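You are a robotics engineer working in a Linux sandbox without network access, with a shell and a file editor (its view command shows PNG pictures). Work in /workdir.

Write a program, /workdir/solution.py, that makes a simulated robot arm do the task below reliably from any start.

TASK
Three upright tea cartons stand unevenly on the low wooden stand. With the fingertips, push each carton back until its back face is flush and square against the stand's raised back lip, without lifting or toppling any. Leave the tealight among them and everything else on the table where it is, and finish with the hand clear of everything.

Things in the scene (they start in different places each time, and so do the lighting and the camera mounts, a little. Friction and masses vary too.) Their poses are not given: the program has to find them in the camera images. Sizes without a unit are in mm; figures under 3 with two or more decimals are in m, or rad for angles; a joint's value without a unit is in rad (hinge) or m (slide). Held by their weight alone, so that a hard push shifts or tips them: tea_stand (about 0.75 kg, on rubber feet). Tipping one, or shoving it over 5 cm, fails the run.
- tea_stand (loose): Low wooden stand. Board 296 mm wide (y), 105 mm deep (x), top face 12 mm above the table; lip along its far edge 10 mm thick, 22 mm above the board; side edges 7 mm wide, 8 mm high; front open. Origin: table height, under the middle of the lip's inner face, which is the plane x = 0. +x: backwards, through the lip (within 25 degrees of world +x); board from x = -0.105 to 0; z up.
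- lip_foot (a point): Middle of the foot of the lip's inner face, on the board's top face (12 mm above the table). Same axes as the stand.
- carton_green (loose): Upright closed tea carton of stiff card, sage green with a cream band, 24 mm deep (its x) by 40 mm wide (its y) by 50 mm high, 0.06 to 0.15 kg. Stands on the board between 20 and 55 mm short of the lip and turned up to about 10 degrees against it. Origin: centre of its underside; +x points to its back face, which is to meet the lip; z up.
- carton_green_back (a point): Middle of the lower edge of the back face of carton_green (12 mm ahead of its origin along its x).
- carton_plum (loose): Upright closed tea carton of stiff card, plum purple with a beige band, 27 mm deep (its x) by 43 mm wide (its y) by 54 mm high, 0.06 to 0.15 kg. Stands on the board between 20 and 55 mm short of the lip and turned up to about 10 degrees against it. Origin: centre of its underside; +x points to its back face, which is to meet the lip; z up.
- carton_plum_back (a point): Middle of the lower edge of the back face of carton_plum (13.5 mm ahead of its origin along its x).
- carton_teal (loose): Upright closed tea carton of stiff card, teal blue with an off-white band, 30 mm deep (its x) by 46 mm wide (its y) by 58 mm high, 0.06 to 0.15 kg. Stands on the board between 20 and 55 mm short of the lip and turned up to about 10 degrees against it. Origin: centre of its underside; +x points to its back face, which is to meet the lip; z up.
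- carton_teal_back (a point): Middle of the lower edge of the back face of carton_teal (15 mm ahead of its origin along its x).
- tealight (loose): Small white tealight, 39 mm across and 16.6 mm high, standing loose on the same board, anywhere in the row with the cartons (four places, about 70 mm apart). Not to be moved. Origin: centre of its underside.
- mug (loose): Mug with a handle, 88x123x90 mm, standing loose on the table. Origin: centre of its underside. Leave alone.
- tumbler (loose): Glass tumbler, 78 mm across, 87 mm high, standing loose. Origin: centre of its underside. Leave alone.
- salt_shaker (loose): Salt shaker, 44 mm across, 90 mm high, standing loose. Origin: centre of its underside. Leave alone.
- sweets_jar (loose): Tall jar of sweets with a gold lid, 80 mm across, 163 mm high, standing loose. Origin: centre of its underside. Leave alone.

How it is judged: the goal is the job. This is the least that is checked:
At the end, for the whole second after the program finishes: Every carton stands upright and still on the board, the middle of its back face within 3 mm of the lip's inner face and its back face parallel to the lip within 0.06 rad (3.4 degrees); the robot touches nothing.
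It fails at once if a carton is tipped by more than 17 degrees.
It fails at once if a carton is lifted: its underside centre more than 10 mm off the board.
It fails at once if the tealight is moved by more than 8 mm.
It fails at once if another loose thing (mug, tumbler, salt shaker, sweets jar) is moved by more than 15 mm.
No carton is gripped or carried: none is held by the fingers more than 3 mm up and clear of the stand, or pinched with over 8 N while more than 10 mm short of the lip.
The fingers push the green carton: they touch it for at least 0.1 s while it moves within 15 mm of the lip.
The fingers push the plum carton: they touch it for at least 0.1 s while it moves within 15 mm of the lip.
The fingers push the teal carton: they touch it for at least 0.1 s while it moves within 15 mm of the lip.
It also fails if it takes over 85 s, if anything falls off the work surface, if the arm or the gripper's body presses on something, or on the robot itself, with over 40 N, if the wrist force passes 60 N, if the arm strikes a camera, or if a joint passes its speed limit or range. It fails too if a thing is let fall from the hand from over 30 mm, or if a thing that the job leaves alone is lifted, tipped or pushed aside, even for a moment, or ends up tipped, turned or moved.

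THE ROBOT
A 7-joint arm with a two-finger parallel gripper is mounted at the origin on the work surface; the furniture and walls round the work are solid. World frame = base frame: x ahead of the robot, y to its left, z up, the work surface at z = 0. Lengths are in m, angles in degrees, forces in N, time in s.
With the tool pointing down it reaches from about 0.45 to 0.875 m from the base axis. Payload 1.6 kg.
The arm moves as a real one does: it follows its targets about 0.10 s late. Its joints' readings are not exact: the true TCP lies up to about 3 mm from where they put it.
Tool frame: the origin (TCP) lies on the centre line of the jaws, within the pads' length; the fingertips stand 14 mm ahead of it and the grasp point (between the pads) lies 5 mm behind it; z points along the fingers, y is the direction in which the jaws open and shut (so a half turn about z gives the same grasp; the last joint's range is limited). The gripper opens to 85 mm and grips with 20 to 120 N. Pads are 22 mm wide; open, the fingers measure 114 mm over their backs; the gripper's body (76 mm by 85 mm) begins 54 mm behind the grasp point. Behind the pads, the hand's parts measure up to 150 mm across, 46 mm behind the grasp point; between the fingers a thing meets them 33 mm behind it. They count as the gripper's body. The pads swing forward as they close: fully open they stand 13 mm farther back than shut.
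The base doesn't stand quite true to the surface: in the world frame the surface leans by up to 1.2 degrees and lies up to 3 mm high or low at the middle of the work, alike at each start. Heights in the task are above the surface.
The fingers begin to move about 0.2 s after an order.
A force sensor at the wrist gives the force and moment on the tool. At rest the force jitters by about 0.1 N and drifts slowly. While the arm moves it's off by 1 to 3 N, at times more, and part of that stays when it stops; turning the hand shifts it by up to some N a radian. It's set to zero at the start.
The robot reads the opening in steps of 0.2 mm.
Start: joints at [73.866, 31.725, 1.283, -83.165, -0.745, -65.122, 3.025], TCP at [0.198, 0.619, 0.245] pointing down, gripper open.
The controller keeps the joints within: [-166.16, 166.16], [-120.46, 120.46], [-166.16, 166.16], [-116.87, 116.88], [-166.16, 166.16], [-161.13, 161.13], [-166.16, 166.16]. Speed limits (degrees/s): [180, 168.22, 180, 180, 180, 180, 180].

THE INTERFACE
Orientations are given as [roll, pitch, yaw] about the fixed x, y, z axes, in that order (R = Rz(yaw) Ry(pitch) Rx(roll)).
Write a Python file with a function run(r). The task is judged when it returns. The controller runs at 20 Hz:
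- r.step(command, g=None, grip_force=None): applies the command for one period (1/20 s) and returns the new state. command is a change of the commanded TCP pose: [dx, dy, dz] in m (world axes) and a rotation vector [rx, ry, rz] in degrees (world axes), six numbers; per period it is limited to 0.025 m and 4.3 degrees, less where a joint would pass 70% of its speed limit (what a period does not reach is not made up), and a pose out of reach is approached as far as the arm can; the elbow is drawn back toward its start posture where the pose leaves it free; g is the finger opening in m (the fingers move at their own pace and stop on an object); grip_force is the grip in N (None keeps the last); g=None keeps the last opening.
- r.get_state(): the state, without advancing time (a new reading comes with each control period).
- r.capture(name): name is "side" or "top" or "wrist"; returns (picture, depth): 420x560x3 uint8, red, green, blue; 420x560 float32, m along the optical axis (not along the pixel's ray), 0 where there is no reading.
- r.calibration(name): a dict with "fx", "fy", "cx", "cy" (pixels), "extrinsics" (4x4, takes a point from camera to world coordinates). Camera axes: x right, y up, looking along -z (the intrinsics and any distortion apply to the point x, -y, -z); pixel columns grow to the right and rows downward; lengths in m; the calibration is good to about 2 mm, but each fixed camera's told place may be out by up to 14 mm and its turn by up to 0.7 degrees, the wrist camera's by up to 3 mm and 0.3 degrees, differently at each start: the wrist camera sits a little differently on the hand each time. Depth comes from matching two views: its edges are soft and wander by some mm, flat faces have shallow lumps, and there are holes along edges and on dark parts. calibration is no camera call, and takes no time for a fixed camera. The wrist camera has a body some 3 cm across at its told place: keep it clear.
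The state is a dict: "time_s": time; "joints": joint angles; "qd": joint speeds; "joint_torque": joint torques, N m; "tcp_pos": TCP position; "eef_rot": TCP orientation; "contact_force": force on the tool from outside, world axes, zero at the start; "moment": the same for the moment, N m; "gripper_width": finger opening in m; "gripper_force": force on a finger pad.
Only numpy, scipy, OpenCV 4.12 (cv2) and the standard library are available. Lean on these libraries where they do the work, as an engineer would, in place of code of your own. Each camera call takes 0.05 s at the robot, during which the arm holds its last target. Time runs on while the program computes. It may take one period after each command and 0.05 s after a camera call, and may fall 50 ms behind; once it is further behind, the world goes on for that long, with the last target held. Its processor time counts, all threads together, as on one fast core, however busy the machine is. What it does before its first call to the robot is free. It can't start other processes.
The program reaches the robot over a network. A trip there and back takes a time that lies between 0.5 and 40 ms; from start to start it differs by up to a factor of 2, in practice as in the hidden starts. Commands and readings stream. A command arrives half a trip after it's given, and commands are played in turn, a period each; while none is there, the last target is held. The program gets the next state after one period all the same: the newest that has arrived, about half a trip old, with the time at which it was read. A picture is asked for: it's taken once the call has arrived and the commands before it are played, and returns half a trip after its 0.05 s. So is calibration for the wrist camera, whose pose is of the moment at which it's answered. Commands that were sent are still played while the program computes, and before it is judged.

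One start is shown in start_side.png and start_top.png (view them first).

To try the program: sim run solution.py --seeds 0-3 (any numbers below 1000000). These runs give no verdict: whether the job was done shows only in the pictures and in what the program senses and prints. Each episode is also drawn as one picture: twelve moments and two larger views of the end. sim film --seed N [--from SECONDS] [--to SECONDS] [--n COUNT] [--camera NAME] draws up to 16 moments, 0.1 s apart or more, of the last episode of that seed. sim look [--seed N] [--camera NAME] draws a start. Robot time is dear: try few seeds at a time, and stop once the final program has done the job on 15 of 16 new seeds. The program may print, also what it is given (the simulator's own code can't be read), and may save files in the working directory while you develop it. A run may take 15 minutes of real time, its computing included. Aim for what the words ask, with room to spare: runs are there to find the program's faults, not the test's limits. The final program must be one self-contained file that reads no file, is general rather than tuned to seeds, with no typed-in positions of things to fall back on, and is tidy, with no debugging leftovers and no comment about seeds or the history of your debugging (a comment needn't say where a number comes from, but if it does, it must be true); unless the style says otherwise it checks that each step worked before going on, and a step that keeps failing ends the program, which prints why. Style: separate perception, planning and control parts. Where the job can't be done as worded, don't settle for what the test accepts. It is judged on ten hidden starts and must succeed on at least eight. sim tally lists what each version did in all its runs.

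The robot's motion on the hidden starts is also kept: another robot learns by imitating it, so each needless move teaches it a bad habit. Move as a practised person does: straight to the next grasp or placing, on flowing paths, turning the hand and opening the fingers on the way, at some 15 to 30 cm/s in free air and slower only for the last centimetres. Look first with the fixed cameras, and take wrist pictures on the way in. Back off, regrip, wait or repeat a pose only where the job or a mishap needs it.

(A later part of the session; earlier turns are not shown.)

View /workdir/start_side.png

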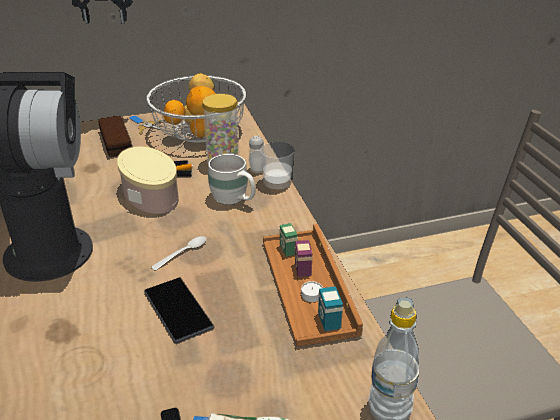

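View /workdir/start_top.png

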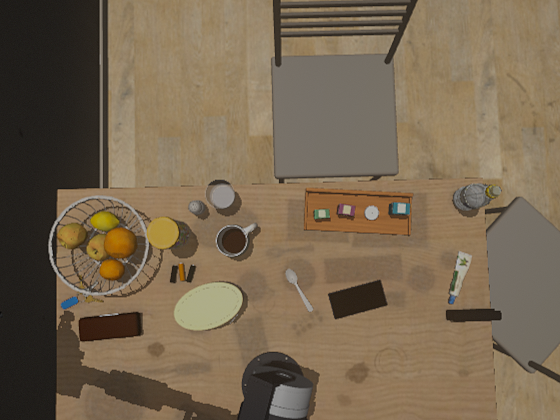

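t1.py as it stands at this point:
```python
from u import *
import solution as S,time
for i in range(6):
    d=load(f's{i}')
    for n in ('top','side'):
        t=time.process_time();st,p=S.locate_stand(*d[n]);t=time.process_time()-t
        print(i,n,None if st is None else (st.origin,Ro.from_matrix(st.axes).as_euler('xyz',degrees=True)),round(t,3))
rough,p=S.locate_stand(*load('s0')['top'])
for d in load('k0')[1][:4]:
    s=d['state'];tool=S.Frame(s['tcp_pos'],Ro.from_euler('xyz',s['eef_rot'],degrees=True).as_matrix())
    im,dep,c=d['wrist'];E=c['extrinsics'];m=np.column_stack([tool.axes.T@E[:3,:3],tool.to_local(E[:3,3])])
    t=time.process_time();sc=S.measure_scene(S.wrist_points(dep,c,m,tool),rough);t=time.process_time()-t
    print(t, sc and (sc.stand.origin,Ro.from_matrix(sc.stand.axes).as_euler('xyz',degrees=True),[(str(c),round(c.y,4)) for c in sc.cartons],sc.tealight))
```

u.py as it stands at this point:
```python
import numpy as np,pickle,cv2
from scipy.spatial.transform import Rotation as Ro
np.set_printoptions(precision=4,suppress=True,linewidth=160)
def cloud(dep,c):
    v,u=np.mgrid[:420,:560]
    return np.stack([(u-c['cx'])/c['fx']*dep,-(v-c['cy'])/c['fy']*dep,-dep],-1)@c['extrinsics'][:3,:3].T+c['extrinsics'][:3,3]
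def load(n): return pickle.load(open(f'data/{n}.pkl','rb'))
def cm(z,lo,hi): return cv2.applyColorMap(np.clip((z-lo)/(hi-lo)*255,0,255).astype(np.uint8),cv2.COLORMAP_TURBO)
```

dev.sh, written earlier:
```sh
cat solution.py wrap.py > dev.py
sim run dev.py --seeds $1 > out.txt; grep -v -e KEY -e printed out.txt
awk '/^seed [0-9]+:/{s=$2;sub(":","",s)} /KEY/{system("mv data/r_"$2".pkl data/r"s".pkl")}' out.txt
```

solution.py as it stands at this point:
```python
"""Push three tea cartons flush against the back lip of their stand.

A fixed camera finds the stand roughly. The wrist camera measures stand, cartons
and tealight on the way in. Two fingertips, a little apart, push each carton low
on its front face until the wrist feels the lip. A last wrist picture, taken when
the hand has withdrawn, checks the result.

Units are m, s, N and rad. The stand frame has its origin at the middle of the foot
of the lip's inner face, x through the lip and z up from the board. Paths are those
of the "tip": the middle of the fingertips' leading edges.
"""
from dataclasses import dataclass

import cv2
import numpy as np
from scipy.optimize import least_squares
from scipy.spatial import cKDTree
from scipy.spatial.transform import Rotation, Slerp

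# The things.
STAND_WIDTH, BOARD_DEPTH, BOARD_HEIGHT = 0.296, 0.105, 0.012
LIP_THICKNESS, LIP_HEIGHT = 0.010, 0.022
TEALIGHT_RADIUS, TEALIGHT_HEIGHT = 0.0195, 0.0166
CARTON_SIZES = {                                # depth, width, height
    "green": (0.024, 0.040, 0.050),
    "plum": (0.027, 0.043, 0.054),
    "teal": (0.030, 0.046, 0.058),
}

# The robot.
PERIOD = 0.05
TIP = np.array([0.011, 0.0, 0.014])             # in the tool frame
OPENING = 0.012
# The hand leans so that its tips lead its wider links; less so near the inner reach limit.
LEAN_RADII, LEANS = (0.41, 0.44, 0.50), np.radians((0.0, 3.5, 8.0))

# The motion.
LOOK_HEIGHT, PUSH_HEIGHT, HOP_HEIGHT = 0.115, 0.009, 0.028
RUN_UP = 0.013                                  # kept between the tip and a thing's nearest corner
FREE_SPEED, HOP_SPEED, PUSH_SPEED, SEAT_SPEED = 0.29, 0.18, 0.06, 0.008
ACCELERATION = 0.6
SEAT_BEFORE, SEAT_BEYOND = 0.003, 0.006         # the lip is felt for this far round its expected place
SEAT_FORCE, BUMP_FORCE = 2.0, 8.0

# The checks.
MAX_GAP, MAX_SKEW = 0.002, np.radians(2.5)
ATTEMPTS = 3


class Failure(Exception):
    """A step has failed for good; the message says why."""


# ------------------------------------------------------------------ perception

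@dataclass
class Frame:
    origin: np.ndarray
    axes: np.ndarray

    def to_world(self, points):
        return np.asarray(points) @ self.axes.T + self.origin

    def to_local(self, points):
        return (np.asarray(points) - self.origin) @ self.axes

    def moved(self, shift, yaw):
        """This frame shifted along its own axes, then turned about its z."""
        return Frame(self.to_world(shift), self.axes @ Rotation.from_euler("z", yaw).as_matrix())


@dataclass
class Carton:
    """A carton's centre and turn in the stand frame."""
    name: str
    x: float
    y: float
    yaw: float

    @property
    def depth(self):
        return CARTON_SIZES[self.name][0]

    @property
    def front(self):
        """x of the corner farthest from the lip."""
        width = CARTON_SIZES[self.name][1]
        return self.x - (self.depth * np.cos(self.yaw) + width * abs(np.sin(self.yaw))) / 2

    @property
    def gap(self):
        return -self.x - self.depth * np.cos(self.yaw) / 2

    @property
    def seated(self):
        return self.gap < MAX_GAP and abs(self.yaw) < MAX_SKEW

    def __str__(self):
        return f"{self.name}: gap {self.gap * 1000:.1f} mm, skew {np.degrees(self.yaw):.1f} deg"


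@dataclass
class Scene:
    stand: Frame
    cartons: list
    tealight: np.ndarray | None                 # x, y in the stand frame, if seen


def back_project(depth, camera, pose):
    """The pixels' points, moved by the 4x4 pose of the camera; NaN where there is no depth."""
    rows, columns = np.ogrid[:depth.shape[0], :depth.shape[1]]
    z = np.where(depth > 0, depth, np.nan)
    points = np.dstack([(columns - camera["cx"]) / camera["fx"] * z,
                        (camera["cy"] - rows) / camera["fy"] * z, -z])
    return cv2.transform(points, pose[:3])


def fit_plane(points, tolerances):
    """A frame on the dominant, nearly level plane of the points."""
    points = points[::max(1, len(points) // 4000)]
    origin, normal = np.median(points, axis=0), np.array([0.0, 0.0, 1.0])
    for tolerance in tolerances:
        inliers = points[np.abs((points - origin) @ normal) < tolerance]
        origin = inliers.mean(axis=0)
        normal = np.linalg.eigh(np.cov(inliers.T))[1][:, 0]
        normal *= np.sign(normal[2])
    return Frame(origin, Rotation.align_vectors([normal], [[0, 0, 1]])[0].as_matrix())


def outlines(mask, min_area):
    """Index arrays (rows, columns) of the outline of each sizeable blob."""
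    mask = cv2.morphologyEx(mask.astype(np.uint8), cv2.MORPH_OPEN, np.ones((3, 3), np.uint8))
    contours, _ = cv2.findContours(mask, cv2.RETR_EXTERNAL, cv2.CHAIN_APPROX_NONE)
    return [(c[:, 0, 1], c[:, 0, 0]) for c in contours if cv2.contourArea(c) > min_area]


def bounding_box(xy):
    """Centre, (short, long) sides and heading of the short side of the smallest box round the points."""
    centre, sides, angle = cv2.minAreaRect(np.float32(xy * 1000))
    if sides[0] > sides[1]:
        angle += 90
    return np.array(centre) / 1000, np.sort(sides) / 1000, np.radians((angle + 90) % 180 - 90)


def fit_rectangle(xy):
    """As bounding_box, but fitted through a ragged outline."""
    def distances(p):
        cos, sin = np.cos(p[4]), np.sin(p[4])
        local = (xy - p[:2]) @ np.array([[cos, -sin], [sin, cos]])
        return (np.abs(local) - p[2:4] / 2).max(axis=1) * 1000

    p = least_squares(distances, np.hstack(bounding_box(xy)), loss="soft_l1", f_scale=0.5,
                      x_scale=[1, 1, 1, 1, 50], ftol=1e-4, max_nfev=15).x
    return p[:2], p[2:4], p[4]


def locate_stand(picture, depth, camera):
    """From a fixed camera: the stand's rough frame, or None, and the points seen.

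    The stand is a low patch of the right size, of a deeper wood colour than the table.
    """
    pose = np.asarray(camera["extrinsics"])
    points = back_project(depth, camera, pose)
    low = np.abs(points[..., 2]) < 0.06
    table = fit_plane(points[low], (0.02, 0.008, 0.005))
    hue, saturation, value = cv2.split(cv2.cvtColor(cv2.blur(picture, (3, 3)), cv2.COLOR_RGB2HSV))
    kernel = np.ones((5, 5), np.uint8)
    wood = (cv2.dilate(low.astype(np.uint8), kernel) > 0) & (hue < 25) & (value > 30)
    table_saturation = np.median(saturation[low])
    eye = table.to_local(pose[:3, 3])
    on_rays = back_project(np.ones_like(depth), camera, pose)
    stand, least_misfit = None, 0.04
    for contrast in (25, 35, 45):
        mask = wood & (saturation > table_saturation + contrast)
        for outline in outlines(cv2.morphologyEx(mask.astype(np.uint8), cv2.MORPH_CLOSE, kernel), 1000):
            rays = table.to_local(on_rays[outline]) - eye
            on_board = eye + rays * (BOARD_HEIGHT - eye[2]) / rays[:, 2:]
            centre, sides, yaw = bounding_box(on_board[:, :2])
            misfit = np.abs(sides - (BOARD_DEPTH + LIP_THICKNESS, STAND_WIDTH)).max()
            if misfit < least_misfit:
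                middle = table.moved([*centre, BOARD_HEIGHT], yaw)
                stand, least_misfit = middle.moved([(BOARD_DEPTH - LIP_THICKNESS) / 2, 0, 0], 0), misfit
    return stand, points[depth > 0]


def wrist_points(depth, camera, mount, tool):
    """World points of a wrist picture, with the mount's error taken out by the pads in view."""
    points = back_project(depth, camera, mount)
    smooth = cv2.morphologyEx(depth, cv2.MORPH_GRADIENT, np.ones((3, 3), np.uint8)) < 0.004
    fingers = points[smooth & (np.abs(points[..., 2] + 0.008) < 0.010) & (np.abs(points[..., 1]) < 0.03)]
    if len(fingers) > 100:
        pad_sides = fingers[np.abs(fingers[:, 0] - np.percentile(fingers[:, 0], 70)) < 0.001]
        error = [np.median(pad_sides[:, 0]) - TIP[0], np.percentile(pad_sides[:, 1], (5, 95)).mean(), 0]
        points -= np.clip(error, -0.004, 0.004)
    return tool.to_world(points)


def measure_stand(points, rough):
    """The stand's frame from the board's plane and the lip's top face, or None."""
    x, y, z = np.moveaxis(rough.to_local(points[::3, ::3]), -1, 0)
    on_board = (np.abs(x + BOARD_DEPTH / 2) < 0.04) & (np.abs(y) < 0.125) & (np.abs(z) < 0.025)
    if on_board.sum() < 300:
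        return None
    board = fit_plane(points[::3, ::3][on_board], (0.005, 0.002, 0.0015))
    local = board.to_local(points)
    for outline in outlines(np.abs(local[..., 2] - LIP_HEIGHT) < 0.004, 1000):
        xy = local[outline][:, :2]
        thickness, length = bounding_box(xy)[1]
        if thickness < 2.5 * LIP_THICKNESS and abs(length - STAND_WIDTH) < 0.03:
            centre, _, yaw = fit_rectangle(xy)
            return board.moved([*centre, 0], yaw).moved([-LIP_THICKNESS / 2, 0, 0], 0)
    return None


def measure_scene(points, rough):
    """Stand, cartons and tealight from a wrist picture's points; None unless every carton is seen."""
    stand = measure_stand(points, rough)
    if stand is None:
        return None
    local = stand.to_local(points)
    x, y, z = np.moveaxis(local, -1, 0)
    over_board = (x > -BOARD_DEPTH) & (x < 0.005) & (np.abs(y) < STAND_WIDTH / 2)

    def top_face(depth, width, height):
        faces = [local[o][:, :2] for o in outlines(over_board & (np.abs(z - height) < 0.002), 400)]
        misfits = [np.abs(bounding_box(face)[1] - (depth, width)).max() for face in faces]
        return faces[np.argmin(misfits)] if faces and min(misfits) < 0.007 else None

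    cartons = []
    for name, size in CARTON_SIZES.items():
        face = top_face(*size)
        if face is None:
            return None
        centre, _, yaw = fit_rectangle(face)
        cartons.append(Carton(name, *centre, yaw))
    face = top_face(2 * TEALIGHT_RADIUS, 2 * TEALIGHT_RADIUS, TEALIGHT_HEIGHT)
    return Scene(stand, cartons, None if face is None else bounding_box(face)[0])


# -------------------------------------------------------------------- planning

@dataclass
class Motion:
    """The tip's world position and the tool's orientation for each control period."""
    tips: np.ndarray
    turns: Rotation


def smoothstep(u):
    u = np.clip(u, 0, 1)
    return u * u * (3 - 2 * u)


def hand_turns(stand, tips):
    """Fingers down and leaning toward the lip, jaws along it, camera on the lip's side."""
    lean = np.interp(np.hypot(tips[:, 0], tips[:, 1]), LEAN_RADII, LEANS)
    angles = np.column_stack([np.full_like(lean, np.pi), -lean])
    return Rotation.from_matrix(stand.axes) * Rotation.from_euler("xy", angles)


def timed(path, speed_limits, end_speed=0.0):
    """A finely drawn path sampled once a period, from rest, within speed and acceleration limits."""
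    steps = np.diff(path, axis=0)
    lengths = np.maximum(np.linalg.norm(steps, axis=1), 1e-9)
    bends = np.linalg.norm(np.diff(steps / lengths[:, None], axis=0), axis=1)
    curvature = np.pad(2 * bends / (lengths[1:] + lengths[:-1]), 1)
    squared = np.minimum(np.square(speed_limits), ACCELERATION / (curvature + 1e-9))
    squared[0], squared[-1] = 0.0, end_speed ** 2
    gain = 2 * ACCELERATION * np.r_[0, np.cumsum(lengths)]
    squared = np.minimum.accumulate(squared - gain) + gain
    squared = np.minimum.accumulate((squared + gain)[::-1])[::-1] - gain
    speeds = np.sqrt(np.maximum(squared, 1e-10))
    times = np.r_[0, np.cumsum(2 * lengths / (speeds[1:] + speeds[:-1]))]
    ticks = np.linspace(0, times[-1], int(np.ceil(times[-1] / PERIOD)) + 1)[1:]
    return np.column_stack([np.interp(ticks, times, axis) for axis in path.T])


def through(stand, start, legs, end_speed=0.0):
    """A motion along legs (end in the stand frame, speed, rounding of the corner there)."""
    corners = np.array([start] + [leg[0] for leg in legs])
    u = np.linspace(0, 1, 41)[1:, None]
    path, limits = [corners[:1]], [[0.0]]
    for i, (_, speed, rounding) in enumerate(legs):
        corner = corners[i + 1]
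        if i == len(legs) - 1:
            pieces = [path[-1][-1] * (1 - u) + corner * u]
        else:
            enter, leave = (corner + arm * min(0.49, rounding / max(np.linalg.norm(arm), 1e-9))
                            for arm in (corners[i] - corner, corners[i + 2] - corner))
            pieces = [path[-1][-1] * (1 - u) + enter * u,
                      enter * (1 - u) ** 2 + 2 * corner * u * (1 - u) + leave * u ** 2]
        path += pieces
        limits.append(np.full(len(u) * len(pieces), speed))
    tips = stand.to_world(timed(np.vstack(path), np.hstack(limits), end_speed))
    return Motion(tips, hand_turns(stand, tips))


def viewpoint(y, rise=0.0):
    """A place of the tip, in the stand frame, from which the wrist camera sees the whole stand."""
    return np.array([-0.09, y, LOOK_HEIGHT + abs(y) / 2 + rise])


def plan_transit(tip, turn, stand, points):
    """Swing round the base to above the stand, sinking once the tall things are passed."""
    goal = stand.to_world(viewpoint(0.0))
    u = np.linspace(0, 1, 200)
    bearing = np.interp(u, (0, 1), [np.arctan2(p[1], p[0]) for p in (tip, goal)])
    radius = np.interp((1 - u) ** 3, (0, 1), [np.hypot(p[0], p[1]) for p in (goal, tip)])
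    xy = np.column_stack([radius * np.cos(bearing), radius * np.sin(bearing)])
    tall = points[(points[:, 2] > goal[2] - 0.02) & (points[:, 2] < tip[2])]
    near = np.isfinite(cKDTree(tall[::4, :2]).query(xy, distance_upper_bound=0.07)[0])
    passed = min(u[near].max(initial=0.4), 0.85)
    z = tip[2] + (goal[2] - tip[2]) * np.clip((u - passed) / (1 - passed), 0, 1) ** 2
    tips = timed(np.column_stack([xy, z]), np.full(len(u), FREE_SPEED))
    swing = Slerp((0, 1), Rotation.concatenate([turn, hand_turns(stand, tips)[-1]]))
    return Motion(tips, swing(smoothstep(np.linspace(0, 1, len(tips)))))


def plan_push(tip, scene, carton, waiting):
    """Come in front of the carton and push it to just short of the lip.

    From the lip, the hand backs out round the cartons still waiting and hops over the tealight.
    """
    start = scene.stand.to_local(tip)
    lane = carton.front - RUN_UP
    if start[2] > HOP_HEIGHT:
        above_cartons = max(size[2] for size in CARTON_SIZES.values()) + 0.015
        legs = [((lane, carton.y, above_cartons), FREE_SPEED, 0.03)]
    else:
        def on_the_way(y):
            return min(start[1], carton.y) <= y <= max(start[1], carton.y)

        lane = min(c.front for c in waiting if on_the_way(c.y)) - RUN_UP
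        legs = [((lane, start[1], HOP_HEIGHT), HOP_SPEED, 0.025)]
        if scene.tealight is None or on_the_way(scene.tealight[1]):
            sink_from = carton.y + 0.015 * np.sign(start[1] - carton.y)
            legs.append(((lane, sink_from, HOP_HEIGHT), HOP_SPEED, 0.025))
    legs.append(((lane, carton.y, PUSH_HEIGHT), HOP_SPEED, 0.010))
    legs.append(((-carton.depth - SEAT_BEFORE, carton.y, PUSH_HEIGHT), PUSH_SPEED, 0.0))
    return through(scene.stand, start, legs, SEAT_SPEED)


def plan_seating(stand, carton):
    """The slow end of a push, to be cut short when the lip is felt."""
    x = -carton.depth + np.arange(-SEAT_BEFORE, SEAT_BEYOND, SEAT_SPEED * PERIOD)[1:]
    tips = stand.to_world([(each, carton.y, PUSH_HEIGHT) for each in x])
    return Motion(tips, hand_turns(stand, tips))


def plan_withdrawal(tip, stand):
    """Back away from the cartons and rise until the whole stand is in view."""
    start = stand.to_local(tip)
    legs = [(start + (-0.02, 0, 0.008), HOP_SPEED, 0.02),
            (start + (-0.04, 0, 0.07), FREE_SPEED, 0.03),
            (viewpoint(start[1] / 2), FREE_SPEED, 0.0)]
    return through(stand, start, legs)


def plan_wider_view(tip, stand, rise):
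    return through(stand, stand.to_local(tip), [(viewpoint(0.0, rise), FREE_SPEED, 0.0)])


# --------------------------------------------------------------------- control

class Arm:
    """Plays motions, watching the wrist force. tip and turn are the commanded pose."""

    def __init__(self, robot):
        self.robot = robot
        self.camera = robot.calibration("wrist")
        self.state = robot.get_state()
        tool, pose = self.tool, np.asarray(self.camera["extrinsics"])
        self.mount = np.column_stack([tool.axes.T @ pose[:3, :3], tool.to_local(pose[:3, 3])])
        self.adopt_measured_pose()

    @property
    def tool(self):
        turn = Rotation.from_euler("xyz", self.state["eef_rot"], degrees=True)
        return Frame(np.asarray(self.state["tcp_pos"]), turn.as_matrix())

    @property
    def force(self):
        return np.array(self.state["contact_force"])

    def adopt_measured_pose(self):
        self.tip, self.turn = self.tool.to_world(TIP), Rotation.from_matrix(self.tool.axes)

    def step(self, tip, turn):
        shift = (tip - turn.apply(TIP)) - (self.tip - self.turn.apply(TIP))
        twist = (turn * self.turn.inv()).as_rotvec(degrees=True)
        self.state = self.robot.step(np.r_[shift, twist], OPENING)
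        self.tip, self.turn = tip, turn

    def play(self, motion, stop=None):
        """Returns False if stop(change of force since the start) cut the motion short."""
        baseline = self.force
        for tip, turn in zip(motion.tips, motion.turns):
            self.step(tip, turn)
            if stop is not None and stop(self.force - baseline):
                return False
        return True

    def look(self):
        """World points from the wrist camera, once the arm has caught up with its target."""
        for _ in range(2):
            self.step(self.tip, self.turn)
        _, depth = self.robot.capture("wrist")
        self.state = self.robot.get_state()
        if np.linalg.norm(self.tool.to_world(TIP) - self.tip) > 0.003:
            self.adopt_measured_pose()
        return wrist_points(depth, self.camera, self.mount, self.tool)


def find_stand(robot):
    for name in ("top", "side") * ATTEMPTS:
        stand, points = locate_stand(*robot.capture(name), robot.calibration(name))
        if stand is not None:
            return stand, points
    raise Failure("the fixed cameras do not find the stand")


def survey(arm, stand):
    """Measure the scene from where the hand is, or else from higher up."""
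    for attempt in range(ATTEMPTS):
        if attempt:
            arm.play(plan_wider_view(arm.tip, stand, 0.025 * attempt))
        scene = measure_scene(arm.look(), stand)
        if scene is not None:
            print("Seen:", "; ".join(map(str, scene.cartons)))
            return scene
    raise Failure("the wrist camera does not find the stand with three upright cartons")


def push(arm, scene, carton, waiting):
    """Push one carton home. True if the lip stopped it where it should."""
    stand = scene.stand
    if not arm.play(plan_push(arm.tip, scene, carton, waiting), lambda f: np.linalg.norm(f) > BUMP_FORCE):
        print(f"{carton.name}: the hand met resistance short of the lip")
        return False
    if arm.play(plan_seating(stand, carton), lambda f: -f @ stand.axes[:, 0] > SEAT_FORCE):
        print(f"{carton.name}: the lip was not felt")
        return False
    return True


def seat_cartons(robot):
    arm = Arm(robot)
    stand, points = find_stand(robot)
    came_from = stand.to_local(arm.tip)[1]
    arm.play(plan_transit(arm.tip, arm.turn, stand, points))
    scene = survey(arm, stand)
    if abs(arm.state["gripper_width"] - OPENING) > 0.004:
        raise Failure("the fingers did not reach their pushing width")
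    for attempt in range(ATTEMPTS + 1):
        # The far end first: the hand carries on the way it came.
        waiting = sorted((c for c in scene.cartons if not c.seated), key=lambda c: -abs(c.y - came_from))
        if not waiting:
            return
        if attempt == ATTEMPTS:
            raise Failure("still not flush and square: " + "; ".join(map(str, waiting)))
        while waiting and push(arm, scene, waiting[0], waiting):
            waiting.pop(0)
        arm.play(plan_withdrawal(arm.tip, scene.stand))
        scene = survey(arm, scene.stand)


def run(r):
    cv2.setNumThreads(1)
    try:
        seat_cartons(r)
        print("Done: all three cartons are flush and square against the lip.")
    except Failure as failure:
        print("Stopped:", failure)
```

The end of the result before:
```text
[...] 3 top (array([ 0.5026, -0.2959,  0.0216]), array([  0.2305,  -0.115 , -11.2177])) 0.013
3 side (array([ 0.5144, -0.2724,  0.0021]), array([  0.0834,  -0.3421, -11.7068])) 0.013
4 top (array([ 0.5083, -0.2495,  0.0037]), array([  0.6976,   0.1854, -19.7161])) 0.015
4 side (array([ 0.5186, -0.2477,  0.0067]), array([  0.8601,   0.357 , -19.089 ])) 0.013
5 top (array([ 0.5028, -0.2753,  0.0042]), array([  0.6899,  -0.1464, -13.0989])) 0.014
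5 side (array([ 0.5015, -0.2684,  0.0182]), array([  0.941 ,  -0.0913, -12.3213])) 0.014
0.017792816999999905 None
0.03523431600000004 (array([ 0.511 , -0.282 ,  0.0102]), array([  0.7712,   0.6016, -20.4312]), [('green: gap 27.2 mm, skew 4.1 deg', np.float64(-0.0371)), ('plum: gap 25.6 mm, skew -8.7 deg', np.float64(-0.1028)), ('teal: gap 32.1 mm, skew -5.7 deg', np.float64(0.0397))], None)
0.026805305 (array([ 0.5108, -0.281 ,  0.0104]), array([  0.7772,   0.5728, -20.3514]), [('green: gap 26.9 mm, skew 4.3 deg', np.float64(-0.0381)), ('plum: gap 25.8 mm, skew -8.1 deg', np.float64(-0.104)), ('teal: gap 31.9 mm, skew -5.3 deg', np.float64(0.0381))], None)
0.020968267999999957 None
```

```bash
cd /workdir; cat >> t1.py <<'E'
    if sc:
        L=sc.stand.to_local(S.wrist_points(dep,c,m,tool));k=(abs(L[...,1]-.105)<.025)&(abs(L[...,0]+.045)<.03)&(L[...,2]>.01)
        print(np.percentile(L[k],(1,10,50,90,99),axis=0))
E
python3 t1.py | tail -7
```

```text
0.023216758000000004 (array([ 0.5108, -0.281 ,  0.0104]), array([  0.7772,   0.5728, -20.3514]), [('green: gap 26.9 mm, skew 4.3 deg', np.float64(-0.0381)), ('plum: gap 25.8 mm, skew -8.1 deg', np.float64(-0.104)), ('teal: gap 31.9 mm, skew -5.3 deg', np.float64(0.0381))], None)
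[[-0.0586  0.0896  0.0106]
 [-0.0537  0.0945  0.0121]
 [-0.04    0.1089  0.0132]
 [-0.0266  0.123   0.0144]
 [-0.0222  0.1277  0.0156]]
0.02070211700000013 None
```

```bash
cd /workdir; python3 - <<'E'
s=open('solution.py').read()
s=s.replace("def top_face(depth, width, height):","def top_face(depth, width, height, tolerance=0.002):").replace("(np.abs(z - height) < 0.002), 400)","(np.abs(z - height) < tolerance), 400)")
s=s.replace("2 * TEALIGHT_RADIUS, TEALIGHT_HEIGHT)","2 * TEALIGHT_RADIUS, TEALIGHT_HEIGHT - 0.002, 0.004)")
open('solution.py','w').write(s)
E
bash dev.sh 0-1
cat > t2.py <<'E'
from u import *
import solution as S,sys
def tool(s): return S.Frame(s['tcp_pos'],Ro.from_euler('xyz',s['eef_rot'],degrees=True).as_matrix())
def scenes(k):
    s0,log,caps,cal=load(f'r{k}');t=tool(s0);E=cal['wrist']['extrinsics'];m=np.column_stack([t.axes.T@E[:3,:3],t.to_local(E[:3,3])])
    st,_=S.locate_stand(*caps[0][1],cal['top']);o=[]
    for n,(im,dep),s,i in caps:
        if n=='wrist':
            sc=S.measure_scene(S.wrist_points(dep,cal['wrist'],m,tool(s)),st);o.append((sc,im,i))
            if sc: st=sc.stand
    return s0,log,o
if __name__=='__main__':
    s0,log,o=scenes(sys.argv[1]);st=o[0][0].stand
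    for sc,_,_ in o: print(st.to_local(sc.stand.origin),sc.cartons,sc.tealight)
    f0=log[o[0][2]][1]['contact_force'];p=s0['tcp_pos'].copy();R=Ro.from_matrix(tool(s0).axes)
    for i,(c,s) in enumerate(log):
        p=p+c[:3];R=Ro.from_rotvec(c[3:],degrees=True)*R
        if i>=o[0][2]-4: print(i,'%.2f'%s['time_s'],(st.to_local(p+R.apply(S.TIP))*1e3).round(1),(st.to_local(tool(s).to_world(S.TIP))*1e3).round(1),((s['contact_force']-f0)@st.axes).round(1),s['joints'][2:4].round(),round(abs(s['qd']).max()))
E
python3 t2.py 1
```

```text
seed 0: ran (15.33 s)
  peaks (forces smoothed over 0.04 s; joint_speed as a share of its limit): {'wrist_N': 5.13, 'joint_speed': 0.21}
    Seen: green: gap 27.3 mm, skew 4.8 deg; plum: gap 26.0 mm, skew -7.8 deg; teal: gap 32.2 mm, skew -6.0 deg
    Stopped: the wrist camera does not find the stand with three upright cartons
seed 1: ran (15.63 s)
  peaks (forces smoothed over 0.04 s; joint_speed as a share of its limit): {'wrist_N': 5.23, 'joint_speed': 0.21}
    Seen: green: gap 41.2 mm, skew -1.9 deg; plum: gap 39.2 mm, skew -0.1 deg; teal: gap 32.2 mm, skew -0.8 deg
    Stopped: the wrist camera does not find the stand with three upright cartons
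seed 0 drawn, picture: /workdir/pics/film_9_0.png
seed 1 drawn, picture: /workdir/pics/film_9_1.png
2 run
[0. 0. 0.] [Carton(name='green', x=np.float64(-0.053160630445012236), y=np.float64(0.10356779630146176), yaw=np.float64(-0.032905729430521884)), Carton(name='plum', x=np.float64(-0.05266540785793164), y=np.float64(-0.03172592402340157), yaw=np.float64(-0.0014860578793529213)), Carton(name='teal', x=np.float64(-0.047176961756977054), y=np.float64(0.031206698402611616), yaw=np.float64(-0.01406578773069552))] [-0.0584 -0.106 ]
Traceback (most recent call last):
  File "/workdir/t2.py", line 14, in <module>
    for sc,_,_ in o: print(st.to_local(sc.stand.origin),sc.cartons,sc.tealight)
                                       ^^^^^^^^
AttributeError: 'NoneType' object has no attribute 'stand'
```

```bash
cd /workdir; sed -i 's/for sc,_,_ in o: print/for sc,_,_ in o: sc and print/' t2.py; python3 t2.py 1 | head -190; python3 -c "
from t2 import *
cv2.imwrite('a.png',np.vstack([np.hstack([x[1][:,:,::-1] for x in scenes(k)[2][:3]]) for k in (0,1)]))"
```

View /workdir/a.png

```text
[0. 0. 0.] [Carton(name='green', x=np.float64(-0.053160630445012236), y=np.float64(0.10356779630146176), yaw=np.float64(-0.032905729430521884)), Carton(name='plum', x=np.float64(-0.05266540785793164), y=np.float64(-0.03172592402340157), yaw=np.float64(-0.0014860578793529213)), Carton(name='teal', x=np.float64(-0.047176961756977054), y=np.float64(0.031206698402611616), yaw=np.float64(-0.01406578773069552))] [-0.0584 -0.106 ]
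70 3.62 [-98.4  18.9 109.2] [-97.1  24.1 114.4] [ 0.1 -0.9 -1. ] [ -33. -116.] 16
71 3.67 [-98.9  17.4 108.2] [-98.1  20.9 112.3] [-0.8 -0.5 -0.5] [ -33. -116.] 11
72 3.72 [-98.9  17.4 108.2] [-98.6  19.  110.9] [-0.3 -0.6 -0.2] [ -33. -116.] 8
73 3.77 [-98.9  17.4 108.2] [-98.8  18.  110.1] [-0.4 -0.2 -0.5] [ -33. -116.] 4
74 3.88 [-98.6  16.8 107.8] [-98.7  17.9 109.7] [0. 0. 0.] [ -33. -116.] 0
75 3.93 [-97.9  15.1 106.5] [-98.6  17.6 109.6] [-0.7  0.  -0.1] [ -33. -116.] 2
76 3.98 [-96.8  12.2 104.5] [-98.4  17.1 109.2] [-0.6  0.3  0.3] [ -33. -116.] 3
77 4.03 [-95.2   8.2 101.6] [-98.3  15.6 108.1] [-0.7  0.4  0.1] [ -33. -116.] 8
78 4.08 [-93.1   3.   97.9] [-97.5  13.  106.3] [-0.6  0.1  0.5] [ -33. -116.] 13
79 4.13 [-90.5  -3.4  93.3] [-95.7   9.6 103.6] [-0.2  0.4  0.5] [ -32. -116.] 20
80 4.18 [-87.6 -10.8  87.9] [-93.4   5.  100. ] [-0.5 -0.1  0.5] [ -32. -116.] 25
81 4.23 [-84.9 -17.6  81.7] [-90.9  -0.9  95.6] [ 0.1 -0.4  0.1] [ -31. -116.] 30
82 4.28 [-82.7 -22.9  74.9] [-88.2  -7.7  90.5] [-0.1  0.1  0.1] [ -30. -116.] 32
83 4.33 [-81.1 -26.9  67.5] [-85.7 -14.5  84.5] [-0.3 -0.9  1.1] [ -29. -115.] 32
84 4.38 [-80.  -29.8  59.3] [-83.6 -20.4  77.9] [-0.1 -0.2  1.1] [ -28. -115.] 29
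85 4.43 [-79.3 -31.4  50.3] [-82.  -25.2  70.5] [-0.4 -0.9  0.7] [ -27. -115.] 25
86 4.48 [-79.2 -31.7  40.9] [-80.2 -28.8  62.8] [-0.4 -0.4  0.7] [ -27. -115.] 25
87 4.53 [-79.2 -31.7  32.1] [-78.7 -31.1  54.4] [ 0.5 -0.5  0.6] [ -26. -115.] 25
88 4.58 [-79.2 -31.7  24.7] [-78.3 -32.1  45.4] [ 0.2 -1.   1. ] [ -25. -116.] 25
89 4.63 [-79.2 -31.7  18.8] [-78.5 -32.3  36.5] [ 1.2 -0.1 -0.2] [ -25. -116.] 24
90 4.68 [-78.5 -31.7  14.4] [-78.8 -32.2  28.4] [ 0.2 -0.7 -0.7] [ -24. -116.] 21
91 4.73 [-76.7 -31.7  11.5] [-79.  -32.2  21.7] [-0.1 -0.3  0.1] [ -24. -116.] 16
92 4.78 [-73.8 -31.7   9.7] [-78.6 -32.1  16.5] [-0.5 -0.5 -0.7] [ -24. -116.] 11
93 4.83 [-69.8 -31.7   9. ] [-77.6 -31.8  12.9] [-0.7 -0.3 -0.2] [ -23. -116.] 8
94 4.88 [-66.7 -31.7   9. ] [-75.5 -31.2  10.7] [-0.8 -0.5 -0.5] [ -23. -116.] 6
95 4.93 [-63.7 -31.7   9. ] [-71.9 -31.    9.9] [-0.9 -0.4 -0.3] [ -23. -116.] 5
96 4.98 [-60.7 -31.7   9. ] [-68.  -31.1  10. ] [-0.9 -1.2  0.5] [ -22. -115.] 6
97 5.03 [-57.7 -31.7   9. ] [-64.4 -31.3  10.4] [-0.9 -0.1 -0. ] [ -22. -115.] 6
98 5.08 [-54.7 -31.7   9. ] [-61.1 -32.1  10.8] [-1.5 -0.2 -0.2] [ -22. -115.] 7
99 5.13 [-51.7 -31.7   9. ] [-57.7 -32.   10.8] [-0.2 -0.2  0.1] [ -22. -114.] 8
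100 5.18 [-48.7 -31.7   9. ] [-54.5 -31.5  10.6] [-1.  -0.1  1.1] [ -22. -114.] 8
101 5.23 [-45.7 -31.7   9. ] [-51.7 -31.4  10.3] [-1.   0.6  0.4] [ -22. -114.] 8
102 5.28 [-42.7 -31.7   9. ] [-48.9 -31.4  10.1] [-1.4 -0.5  0.2] [ -23. -113.] 8
103 5.33 [-39.7 -31.7   9. ] [-46.1 -31.4  10. ] [-1.6 -0.3  0.4] [ -23. -113.] 8
104 5.38 [-36.7 -31.7   9. ] [-43.1 -31.4   9.9] [-1.4 -0.7  0.4] [ -23. -112.] 8
105 5.43 [-33.7 -31.7   9. ] [-40.2 -31.3   9.8] [-1.  -0.6  0.3] [ -23. -112.] 8
106 5.48 [-31.2 -31.7   9. ] [-37.2 -31.2   9.8] [-1.3 -0.   0.6] [ -23. -112.] 8
107 5.53 [-30.  -31.7   9. ] [-34.3 -31.2   9.8] [-0.6 -0.3  1.2] [ -23. -111.] 7
108 5.58 [-29.6 -31.7   9. ] [-31.8 -31.2   9.7] [-0.7 -0.2  0.7] [ -23. -111.] 5
109 5.63 [-29.2 -31.7   9. ] [-30.3 -31.1   9.6] [-0.6  0.   0.6] [ -23. -111.] 3
110 5.68 [-28.8 -31.7   9. ] [-29.6 -31.1   9.5] [-1.2 -0.4  0.4] [ -23. -111.] 2
111 5.73 [-28.4 -31.7   9. ] [-29.3 -31.    9.6] [-1.2 -0.2  0.3] [ -23. -111.] 1
112 5.78 [-28.  -31.7   9. ] [-28.9 -31.1   9.7] [-0.7 -0.3 -0.4] [ -23. -110.] 1
113 5.83 [-27.6 -31.7   9. ] [-28.4 -31.1   9.8] [-0.8 -0.5 -0.2] [ -23. -110.] 1
114 5.88 [-27.2 -31.7   9. ] [-28.  -31.2   9.9] [-0.9 -0.3 -0.4] [ -23. -110.] 1
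115 5.93 [-26.8 -31.7   9. ] [-27.5 -31.2  10. ] [-0.8 -0.4 -0.4] [ -23. -110.] 1
116 5.98 [-26.4 -31.7   9. ] [-27.1 -31.2  10. ] [-1.3 -0.6 -0.3] [ -23. -110.] 1
117 6.03 [-26.  -31.7   9. ] [-26.7 -31.2   9.9] [-1.  -0.7 -0. ] [ -23. -110.] 1
118 6.08 [-25.6 -31.7   9. ] [-26.4 -31.3   9.9] [-0.6 -0.5 -0. ] [ -23. -110.] 1
119 6.13 [-25.2 -31.7   9. ] [-26.  -31.3   9.9] [-0.6 -0.1 -0.3] [ -23. -110.] 1
120 6.18 [-24.8 -31.7   9. ] [-25.6 -31.3   9.9] [-0.9 -0.4 -0.2] [ -23. -110.] 1
121 6.23 [-24.4 -31.7   9. ] [-25.2 -31.2   9.8] [-1.5 -0.1 -0.7] [ -23. -110.] 1
122 6.28 [-24.  -31.7   9. ] [-25.1 -31.2   9.8] [-2.5 -0.5 -0.8] [ -23. -110.] 1
123 6.33 [-23.6 -31.7   9. ] [-25.1 -31.2   9.7] [-3.8 -0.2 -0.2] [ -23. -110.] 1
124 6.38 [-24.3 -31.7   9.2] [-25.  -31.2   9.6] [-4.9 -0.4  0.7] [ -23. -110.] 1
125 6.43 [-26.4 -31.7  10. ] [-25.  -31.2   9.6] [-4.4  0.2  1.2] [ -23. -110.] 0
126 6.48 [-29.8 -31.7  11.3] [-25.  -31.2   9.6] [-3.1 -0.2 -0.1] [ -23. -110.] 2
127 6.53 [-34.7 -31.7  13. ] [-25.7 -31.1  10. ] [ 0.1 -0.3 -0.3] [ -23. -110.] 4
128 6.58 [-40.9 -31.7  15.3] [-28.3 -30.7  10.9] [ 0.1 -0.3 -0. ] [ -23. -110.] 10
129 6.63 [-48.5 -31.7  18.1] [-32.8 -30.1  12.4] [ 0.6 -0.3 -0.2] [ -24. -111.] 14
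130 6.68 [-56.  -31.5  20.8] [-39.  -29.9  14.7] [-0.6 -1.1 -0.5] [ -24. -112.] 17
131 6.73 [-62.1 -30.3  22.7] [-46.2 -30.   17.6] [-0.5 -1.5  0.6] [ -24. -113.] 18
132 6.78 [-66.8 -28.   23.7] [-53.4 -30.1  20.8] [-1.5 -0.2 -0.4] [ -24. -113.] 17
133 6.83 [-70.4 -24.9  24.1] [-59.8 -30.   23.6] [-1.5 -0.3 -1.2] [ -25. -114.] 12
134 6.88 [-73.1 -20.7  23.8] [-64.7 -29.4  25.7] [-0.6 -0.8  0.1] [ -25. -115.] 12
135 6.93 [-74.8 -15.3  22.8] [-68.5 -27.1  26.5] [-1.6 -0.8  0.3] [ -26. -115.] 15
136 6.98 [-75.5  -8.4  20.9] [-71.3 -23.   26.4] [-0.8 -1.1  0.1] [ -26. -115.] 19
137 7.03 [-75.5  -0.1  18.4] [-73.1 -17.6  25.5] [-0.4 -0.8  0.2] [ -27. -116.] 23
138 7.08 [-75.5   8.3  15.9] [-74.  -11.   23.8] [-0.8 -0.7  0.8] [ -27. -116.] 27
139 7.13 [-75.5  15.5  13.7] [-74.3  -3.2  21.6] [-1.   0.4  1. ] [ -28. -116.] 30
140 7.18 [-75.5  21.3  12. ] [-74.5   5.   19. ] [-1.2 -0.  -0.7] [ -29. -116.] 30
141 7.23 [-74.9  25.6  10.7] [-74.7  12.6  16.5] [-0.3 -0.6 -0.8] [ -30. -116.] 27
142 7.28 [-73.3  28.5   9.8] [-74.7  19.   14.3] [-0.1 -0.9 -0.4] [ -30. -116.] 21
143 7.33 [-70.6  30.4   9.2] [-74.4  23.8  12.6] [-0.9 -0.3  0.2] [ -30. -116.] 14
144 7.38 [-66.7  31.2   9. ] [-73.6  27.8  11.2] [-0.8 -0.2  0.1] [ -31. -116.] 8
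145 7.43 [-63.5  31.2   9. ] [-72.1  30.2  10.4] [-0.8  0.3  0.1] [ -31. -116.] 4
146 7.48 [-60.5  31.2   9. ] [-68.9  30.9  10.3] [-0.6 -0.1  0.3] [ -30. -116.] 5
147 7.53 [-57.5  31.2   9. ] [-65.   31.2  10.5] [-0.5 -0.6 -0.3] [ -30. -116.] 6
148 7.58 [-54.5  31.2   9. ] [-61.4  31.6  10.5] [-0.6 -0.4  0.1] [ -30. -115.] 5
149 7.63 [-51.6  31.2   9. ] [-58.3  31.9  10.5] [-1.2 -0.2  0.5] [ -30. -115.] 5
150 7.68 [-48.6  31.2   9. ] [-55.3  31.9  10.4] [-1.4 -1.1  1.6] [ -30. -115.] 5
151 7.73 [-45.6  31.2   9. ] [-52.4  31.8  10.3] [-1.7 -0.5  2. ] [ -30. -115.] 5
152 7.78 [-42.6  31.2   9. ] [-49.4  31.7  10.2] [-1.7 -1.   1.6] [ -30. -114.] 5
153 7.83 [-39.7  31.2   9. ] [-46.4  31.6  10.1] [-2.2 -0.1  1.6] [ -30. -114.] 5
154 7.88 [-36.7  31.2   9. ] [-43.4  31.6  10.1] [-1.7 -0.1  1. ] [ -30. -114.] 6
155 7.93 [-34.2  31.2   9. ] [-40.2  31.2  10.1] [-1.3 -0.5  1.2] [ -29. -114.] 7
156 7.98 [-33.   31.2   9. ] [-37.  31.  10.] [-1.5 -0.7  1.6] [ -29. -113.] 7
157 8.03 [-32.6  31.2   9. ] [-34.5  31.3   9.7] [-1.3 -0.2  0.9] [ -29. -113.] 6
158 8.08 [-32.2  31.2   9. ] [-33.1  31.4   9.4] [-1.2 -0.3  1.2] [ -30. -113.] 3
159 8.13 [-31.8  31.2   9. ] [-32.5  31.4   9.2] [-1.5 -0.2  1.2] [ -30. -113.] 2
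160 8.18 [-31.4  31.2   9. ] [-32.3  31.4   9.3] [-1.1 -0.2  0.6] [ -30. -113.] 1
161 8.23 [-31.   31.2   9. ] [-31.9  31.5   9.4] [-0.9  0.  -0.7] [ -30. -113.] 1
162 8.28 [-30.6  31.2   9. ] [-31.4  31.6   9.6] [-1.2 -0.2 -0.3] [ -30. -112.] 1
163 8.33 [-30.2  31.2   9. ] [-30.9  31.7   9.7] [-0.9 -0.5 -0.3] [ -30. -112.] 1
164 8.38 [-29.8  31.2   9. ] [-30.5  31.7   9.8] [-1.  -0.4 -0.1] [ -30. -112.] 1
165 8.43 [-29.4  31.2   9. ] [-30.1  31.7   9.8] [-0.9 -0.1 -0.5] [ -30. -112.] 1
166 8.48 [-29.   31.2   9. ] [-29.7  31.7   9.9] [-0.8 -0.3 -0.7] [ -30. -112.] 1
167 8.53 [-28.6  31.2   9. ] [-29.3  31.8   9.8] [-1.1 -0.4 -0.3] [ -30. -112.] 1
168 8.58 [-28.2  31.2   9. ] [-28.9  31.8   9.8] [-1.  -0.2 -0.5] [ -30. -112.] 1
169 8.63 [-27.8  31.2   9. ] [-28.5  31.8   9.8] [-1.2 -0.2 -0.2] [ -30. -112.] 1
170 8.68 [-27.4  31.2   9. ] [-28.1  31.8   9.8] [-1.  -0.3 -0.5] [ -30. -112.] 1
171 8.73 [-27.   31.2   9. ] [-27.8  31.8   9.8] [-1.9 -0.4 -0.7] [ -30. -112.] 1
172 8.78 [-26.6  31.2   9. ] [-27.8  31.8   9.7] [-2.9 -0.3  0.1] [ -30. -112.] 1
173 8.83 [-26.2  31.2   9. ] [-27.7  31.8   9.7] [-4.2 -0.3  1.4] [ -30. -112.] 1
174 8.88 [-26.9  31.2   9.2] [-27.6  31.8   9.6] [-5.5 -0.3  2.2] [ -30. -112.] 1
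175 8.93 [-29.   31.2  10. ] [-27.6  31.8   9.6] [-5.5  0.   2. ] [ -30. -112.] 0
176 8.98 [-32.5  31.2  11.3] [-27.7  31.8   9.7] [-3.8  0.3  0.7] [ -30. -112.] 2
177 9.03 [-37.4  31.2  13. ] [-28.4  31.6  10.1] [ 0.5 -0.8 -0.5] [ -30. -112.] 4
178 9.08 [-43.7  31.2  15.3] [-31.   31.5  11. ] [ 0.7 -0.8 -0.5] [ -30. -112.] 10
179 9.13 [-51.4  31.2  18.1] [-35.8  31.7  12.6] [-0.2  0.1 -0.1] [ -30. -113.] 13
180 9.18 [-59.1  31.4  20.8] [-41.9  31.4  15.1] [ 0.1 -0.3 -0.1] [ -31. -114.] 12
181 9.23 [-65.3  32.6  22.7] [-48.9  31.6  18.2] [ 0.2 -0.1  0.4] [ -31. -114.] 16
182 9.28 [-70.   34.9  23.9] [-56.1  31.6  21.4] [-0.2 -0.2  0.5] [ -32. -115.] 18
183 9.33 [-73.7  38.   24.3] [-62.3  32.3  23.9] [-0.7 -0.9  0.6] [ -33. -115.] 17
184 9.38 [-76.3  42.3  24.2] [-67.6  34.1  25.4] [-1.6 -1.2  0. ] [ -34. -115.] 17
185 9.43 [-78.1  47.8  23.4] [-71.5  37.2  26.3] [-0.6 -0.6  0.5] [ -35. -116.] 19
186 9.48 [-78.8  54.8  21.8] [-74.3  41.4  26.6] [-0.6 -0.5  0.1] [ -35. -116.] 22
187 9.53 [-78.8  63.2  19.6] [-76.2  46.7  26. ] [-1.1 -0.8  0.2] [ -36. -116.] 25
188 9.58 [-78.8  71.9  17.3] [-77.2  53.2  24.7] [-0.8 -0.1  1.3] [ -37. -116.] 28
189 9.63 [-78.8  80.4  15.1] [-77.7  61.   22.7] [-0.7 -0.9  0.2] [ -38. -116.] 30
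190 9.68 [-78.8  87.7  13.1] [-77.9  69.5  20.4] [ 0.3 -0.8  0.3] [ -38. -116.] 31
191 9.73 [-78.8  93.6  11.6] [-78.  78.  18.] [ 0.3 -0.3  0.4] [ -39. -116.] 30
192 9.78 [-78.2  98.   10.5] [-78.2  85.6  15.7] [-0.  -0.6  0.8] [ -40. -116.] 25
193 9.83 [-76.6 100.9   9.7] [-78.3  92.   13.8] [ 0.1 -0.1  0.3] [ -40. -116.] 19
194 9.88 [-73.8 102.7   9.2] [-77.9  96.9  12.2] [ 0.1 -0.3  0.3] [ -40. -116.] 12
195 9.93 [-69.8 103.5   9. ] [-77.3 100.7  11. ] [-0.4  0.6 -0.4] [ -40. -116.] 7
196 9.98 [-66.6 103.6   9. ] [-75.4 102.7  10.6] [-0.7  0.5 -0.3] [ -40. -116.] 4
197 10.03 [-63.6 103.6   9. ] [-71.8 103.4  10.7] [-0.1 -0.6  0.1] [ -40. -116.] 6
198 10.08 [-60.6 103.6   9. ] [-67.9 104.   10.8] [ 0.7 -0.2  0.3] [ -40. -116.] 6
199 10.13 [-57.6 103.6   9. ] [-64.3 104.4  10.7] [ 0.  -0.3  0.4] [ -40. -115.] 5
200 10.18 [-54.6 103.6   9. ] [-61.3 104.4  10.6] [-0.8  0.2  1.4] [ -40. -115.] 5
201 10.23 [-51.6 103.6   9. ] [-58.4 104.3  10.5] [-1.  -0.4  1.5] [ -40. -115.] 5
202 10.28 [-48.6 103.6   9. ] [-55.4 104.1  10.4] [-0.4 -0.8  1. ] [ -40. -115.] 5
203 10.33 [-45.7 103.6   9. ] [-52.4 104.   10.3] [-0.7 -0.6  0.7] [ -40. -114.] 5
204 10.38 [-42.7 103.6   9. ] [-49.4 103.9  10.1] [-0.7 -0.5  0.9] [ -40. -114.] 5
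205 10.43 [-39.7 103.6   9. ] [-46.4 103.9  10.1] [-1.  -0.2  1.6] [ -39. -114.] 5
206 10.48 [-36.7 103.6   9. ] [-43.4 103.9  10. ] [-0.6 -0.4  1.1] [ -39. -114.] 5
207 10.53 [-33.7 103.6   9. ] [-40.4 103.9   9.9] [-1.  -0.6  0.4] [ -39. -113.] 5
208 10.58 [-30.7 103.6   9. ] [-37.4 103.9   9.9] [-0.9 -0.1  0.6] [ -39. -113.] 5
209 10.63 [-28.2 103.6   9. ] [-34.3 103.9   9.9] [-0.9 -0.4  0.2] [ -39. -113.] 5
210 10.68 [-27.  103.6   9. ] [-31.4 104.    9.9] [-1.3 -0.9  0.9] [ -39. -113.] 5
211 10.73 [-26.6 103.6   9. ] [-29.  104.    9.9] [-1.  -0.5  0.5] [ -39. -113.] 4
212 10.78 [-26.2 103.6   9. ] [-27.4 103.9   9.9] [-0.9  0.5  0.5] [ -39. -112.] 3
213 10.83 [-25.8 103.6   9. ] [-26.5 103.8   9.8] [-1.1 -0.2  0.7] [ -39. -112.] 2
214 10.88 [-25.4 103.6   9. ] [-26.  103.8   9.7] [-0.8 -0.4  0.9] [ -39. -112.] 1
215 10.93 [-25.  103.6   9. ] [-25.5 103.9   9.7] [-1.2 -0.6  0.8] [ -39. -112.] 1
216 10.98 [-24.6 103.6   9. ] [-25.1 104.    9.7] [-1.  -0.5  0.7] [ -39. -112.] 1
217 11.03 [-24.2 103.6   9. ] [-24.7 104.2   9.7] [-1.  -0.4  0.8] [ -39. -112.] 1
218 11.08 [-23.8 103.6   9. ] [-24.3 104.3   9.7] [-1.4 -0.3  1.1] [ -39. -112.] 1
219 11.13 [-23.4 103.6   9. ] [-23.9 104.4   9.6] [-1.1 -0.3  0.8] [ -39. -112.] 1
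220 11.18 [-23.  103.6   9. ] [-23.6 104.4   9.6] [-1.1 -0.4  0.8] [ -39. -112.] 1
221 11.23 [-22.6 103.6   9. ] [-23.2 104.5   9.6] [-1.2 -0.6  0.8] [ -39. -112.] 1
222 11.28 [-22.2 103.6   9. ] [-22.9 104.5   9.5] [-1.  -0.4  0.7] [ -39. -112.] 1
223 11.33 [-21.8 103.6   9. ] [-22.5 104.4   9.6] [-1.1 -0.   0.3] [ -39. -112.] 1
224 11.38 [-21.4 103.6   9. ] [-22.1 104.2   9.6] [-0.5 -0.2  0.1] [ -39. -112.] 1
225 11.43 [-21.  103.6   9. ] [-21.7 104.1   9.7] [-1.  -0.3 -0.3] [ -39. -112.] 1
226 11.48 [-20.6 103.6   9. ] [-21.4 104.1   9.7] [-1.7 -0.1  0. ] [ -39. -112.] 1
227 11.53 [-20.2 103.6   9. ] [-21.4 104.1   9.6] [-2.4 -0.1  0.7] [ -39. -111.] 1
228 11.58 [-19.8 103.6   9. ] [-21.3 104.1   9.6] [-3.5  0.4  1.6] [ -39. -111.] 1
229 11.63 [-20.5 103.6   9.3] [-21.3 104.    9.5] [-5.1  0.7  2.4] [ -39. -111.] 1
230 11.68 [-22.4 103.6  10. ] [-21.3 104.    9.5] [-4.9  1.   2. ] [ -39. -111.] 0
231 11.73 [-25.7 103.6  11.3] [-21.3 104.    9.6] [-3.6  0.8  0.2] [ -39. -111.] 1
232 11.78 [-30.1 103.6  13.1] [-21.9 103.7  10.1] [ 0.6 -0.3 -0.6] [ -39. -112.] 4
233 11.83 [-34.2 103.6  15.6] [-24.2 103.4  11.2] [ 0.1 -0.5  0.4] [ -39. -112.] 8
234 11.88 [-38.2 103.6  19.8] [-27.9 103.2  13. ] [-0.5  0.   0. ] [ -39. -112.] 8
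235 11.93 [-41.9 103.6  25.9] [-32.3 103.4  15.8] [ 0.1 -0.6  0.1] [ -40. -113.] 10
236 11.98 [-45.1 103.6  33.7] [-36.6 103.5  19.9] [ 0.2 -1.3 -0.8] [ -40. -113.] 14
237 12.03 [-48.  103.6  42.3] [-40.5 103.5  25.6] [ 0.4 -0.5 -0.5] [ -41. -113.] 18
238 12.08 [-51.2 103.5  52.2] [-43.8 103.5  32.8] [ 0.3 -0.2 -1.9] [ -42. -113.] 21
239 12.13 [-54.8 102.7  62.8] [-46.8 103.6  41.3] [ 0.  -0.1 -1. ] [ -43. -113.] 23
240 12.18 [-58.5 100.5  72.9] [-50.3 103.5  50.7] [-0.3  0.1  0.4] [ -45. -113.] 25
241 12.23 [-62.2  97.   82.4] [-54.2 102.8  60.6] [-0.8  0.9  0.2] [ -46. -113.] 25
242 12.28 [-66.1  92.1  91.5] [-57.9 101.2  70.7] [-0.1  0.  -0.4] [ -47. -113.] 24
243 12.33 [-70.1  85.9 100.1] [-61.5  98.2  80.6] [ 0.8 -0.6  0. ] [ -48. -113.] 23
244 12.38 [-74.2  78.8 108.6] [-65.2  94.   89.9] [ 0.3 -0.  -0.3] [ -49. -113.] 22
245 12.43 [-77.9  72.5 116.2] [-69.1  88.5  98.8] [-0.  -1.4  0.5] [ -50. -113.] 21
246 12.48 [-81.1  67.  122.7] [-73.   82.5 107.2] [-1.2 -0.1  0.6] [ -51. -113.] 20
247 12.53 [-83.8  62.3 128.3] [-76.6  76.4 115. ] [-0.6 -0.8  0.9] [ -52. -112.] 18
248 12.58 [-86.1  58.5 132.8] [-79.9  70.7 121.9] [0.1 0.1 0.3] [ -53. -112.] 15
249 12.63 [-87.8  55.6 136.3] [-82.7  65.6 127.8] [-0.5 -0.6  1.4] [ -53. -112.] 13
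250 12.68 [-89.   53.5 138.9] [-84.9  61.3 132.6] [-0.5 -0.7  1.1] [ -54. -112.] 10
251 12.73 [-89.7  52.4 140.2] [-86.8  57.9 136.2] [-0.5 -1.1  1.2] [ -54. -112.] 8
252 12.78 [-90.   51.8 140.9] [-88.1  55.4 138.8] [-0.6 -0.8  0.7] [ -54. -112.] 5
253 12.83 [-90.   51.8 140.9] [-89.   53.8 140.4] [-0.1 -0.6  0.4] [ -54. -112.] 3
254 12.88 [-90.   51.8 140.9] [-89.5  53.  141.2] [ 0.1 -0.5  0.4] [ -55. -112.] 2
255 13.00 [-90.   50.8 140.9] [-89.9  52.7 141.4] [ 0.1 -0.4  0.1] [ -55. -112.] 0
256 13.05 [-90.   48.9 140.8] [-89.9  52.4 141.4] [-0.3  0.   0.3] [ -55. -112.] 2
257 13.10 [-90.   45.3 140.8] [-89.9  51.5 141.5] [-0.1  0.4  0.1] [ -55. -112.] 4
258 13.15 [-90.   40.3 140.7] [-90.1  49.3 141.7] [-0.4  0.4  0.6] [ -55. -111.] 8
Exception ignored on flushing sys.stdout:
BrokenPipeError: [Errno 32] Broken pipe
```

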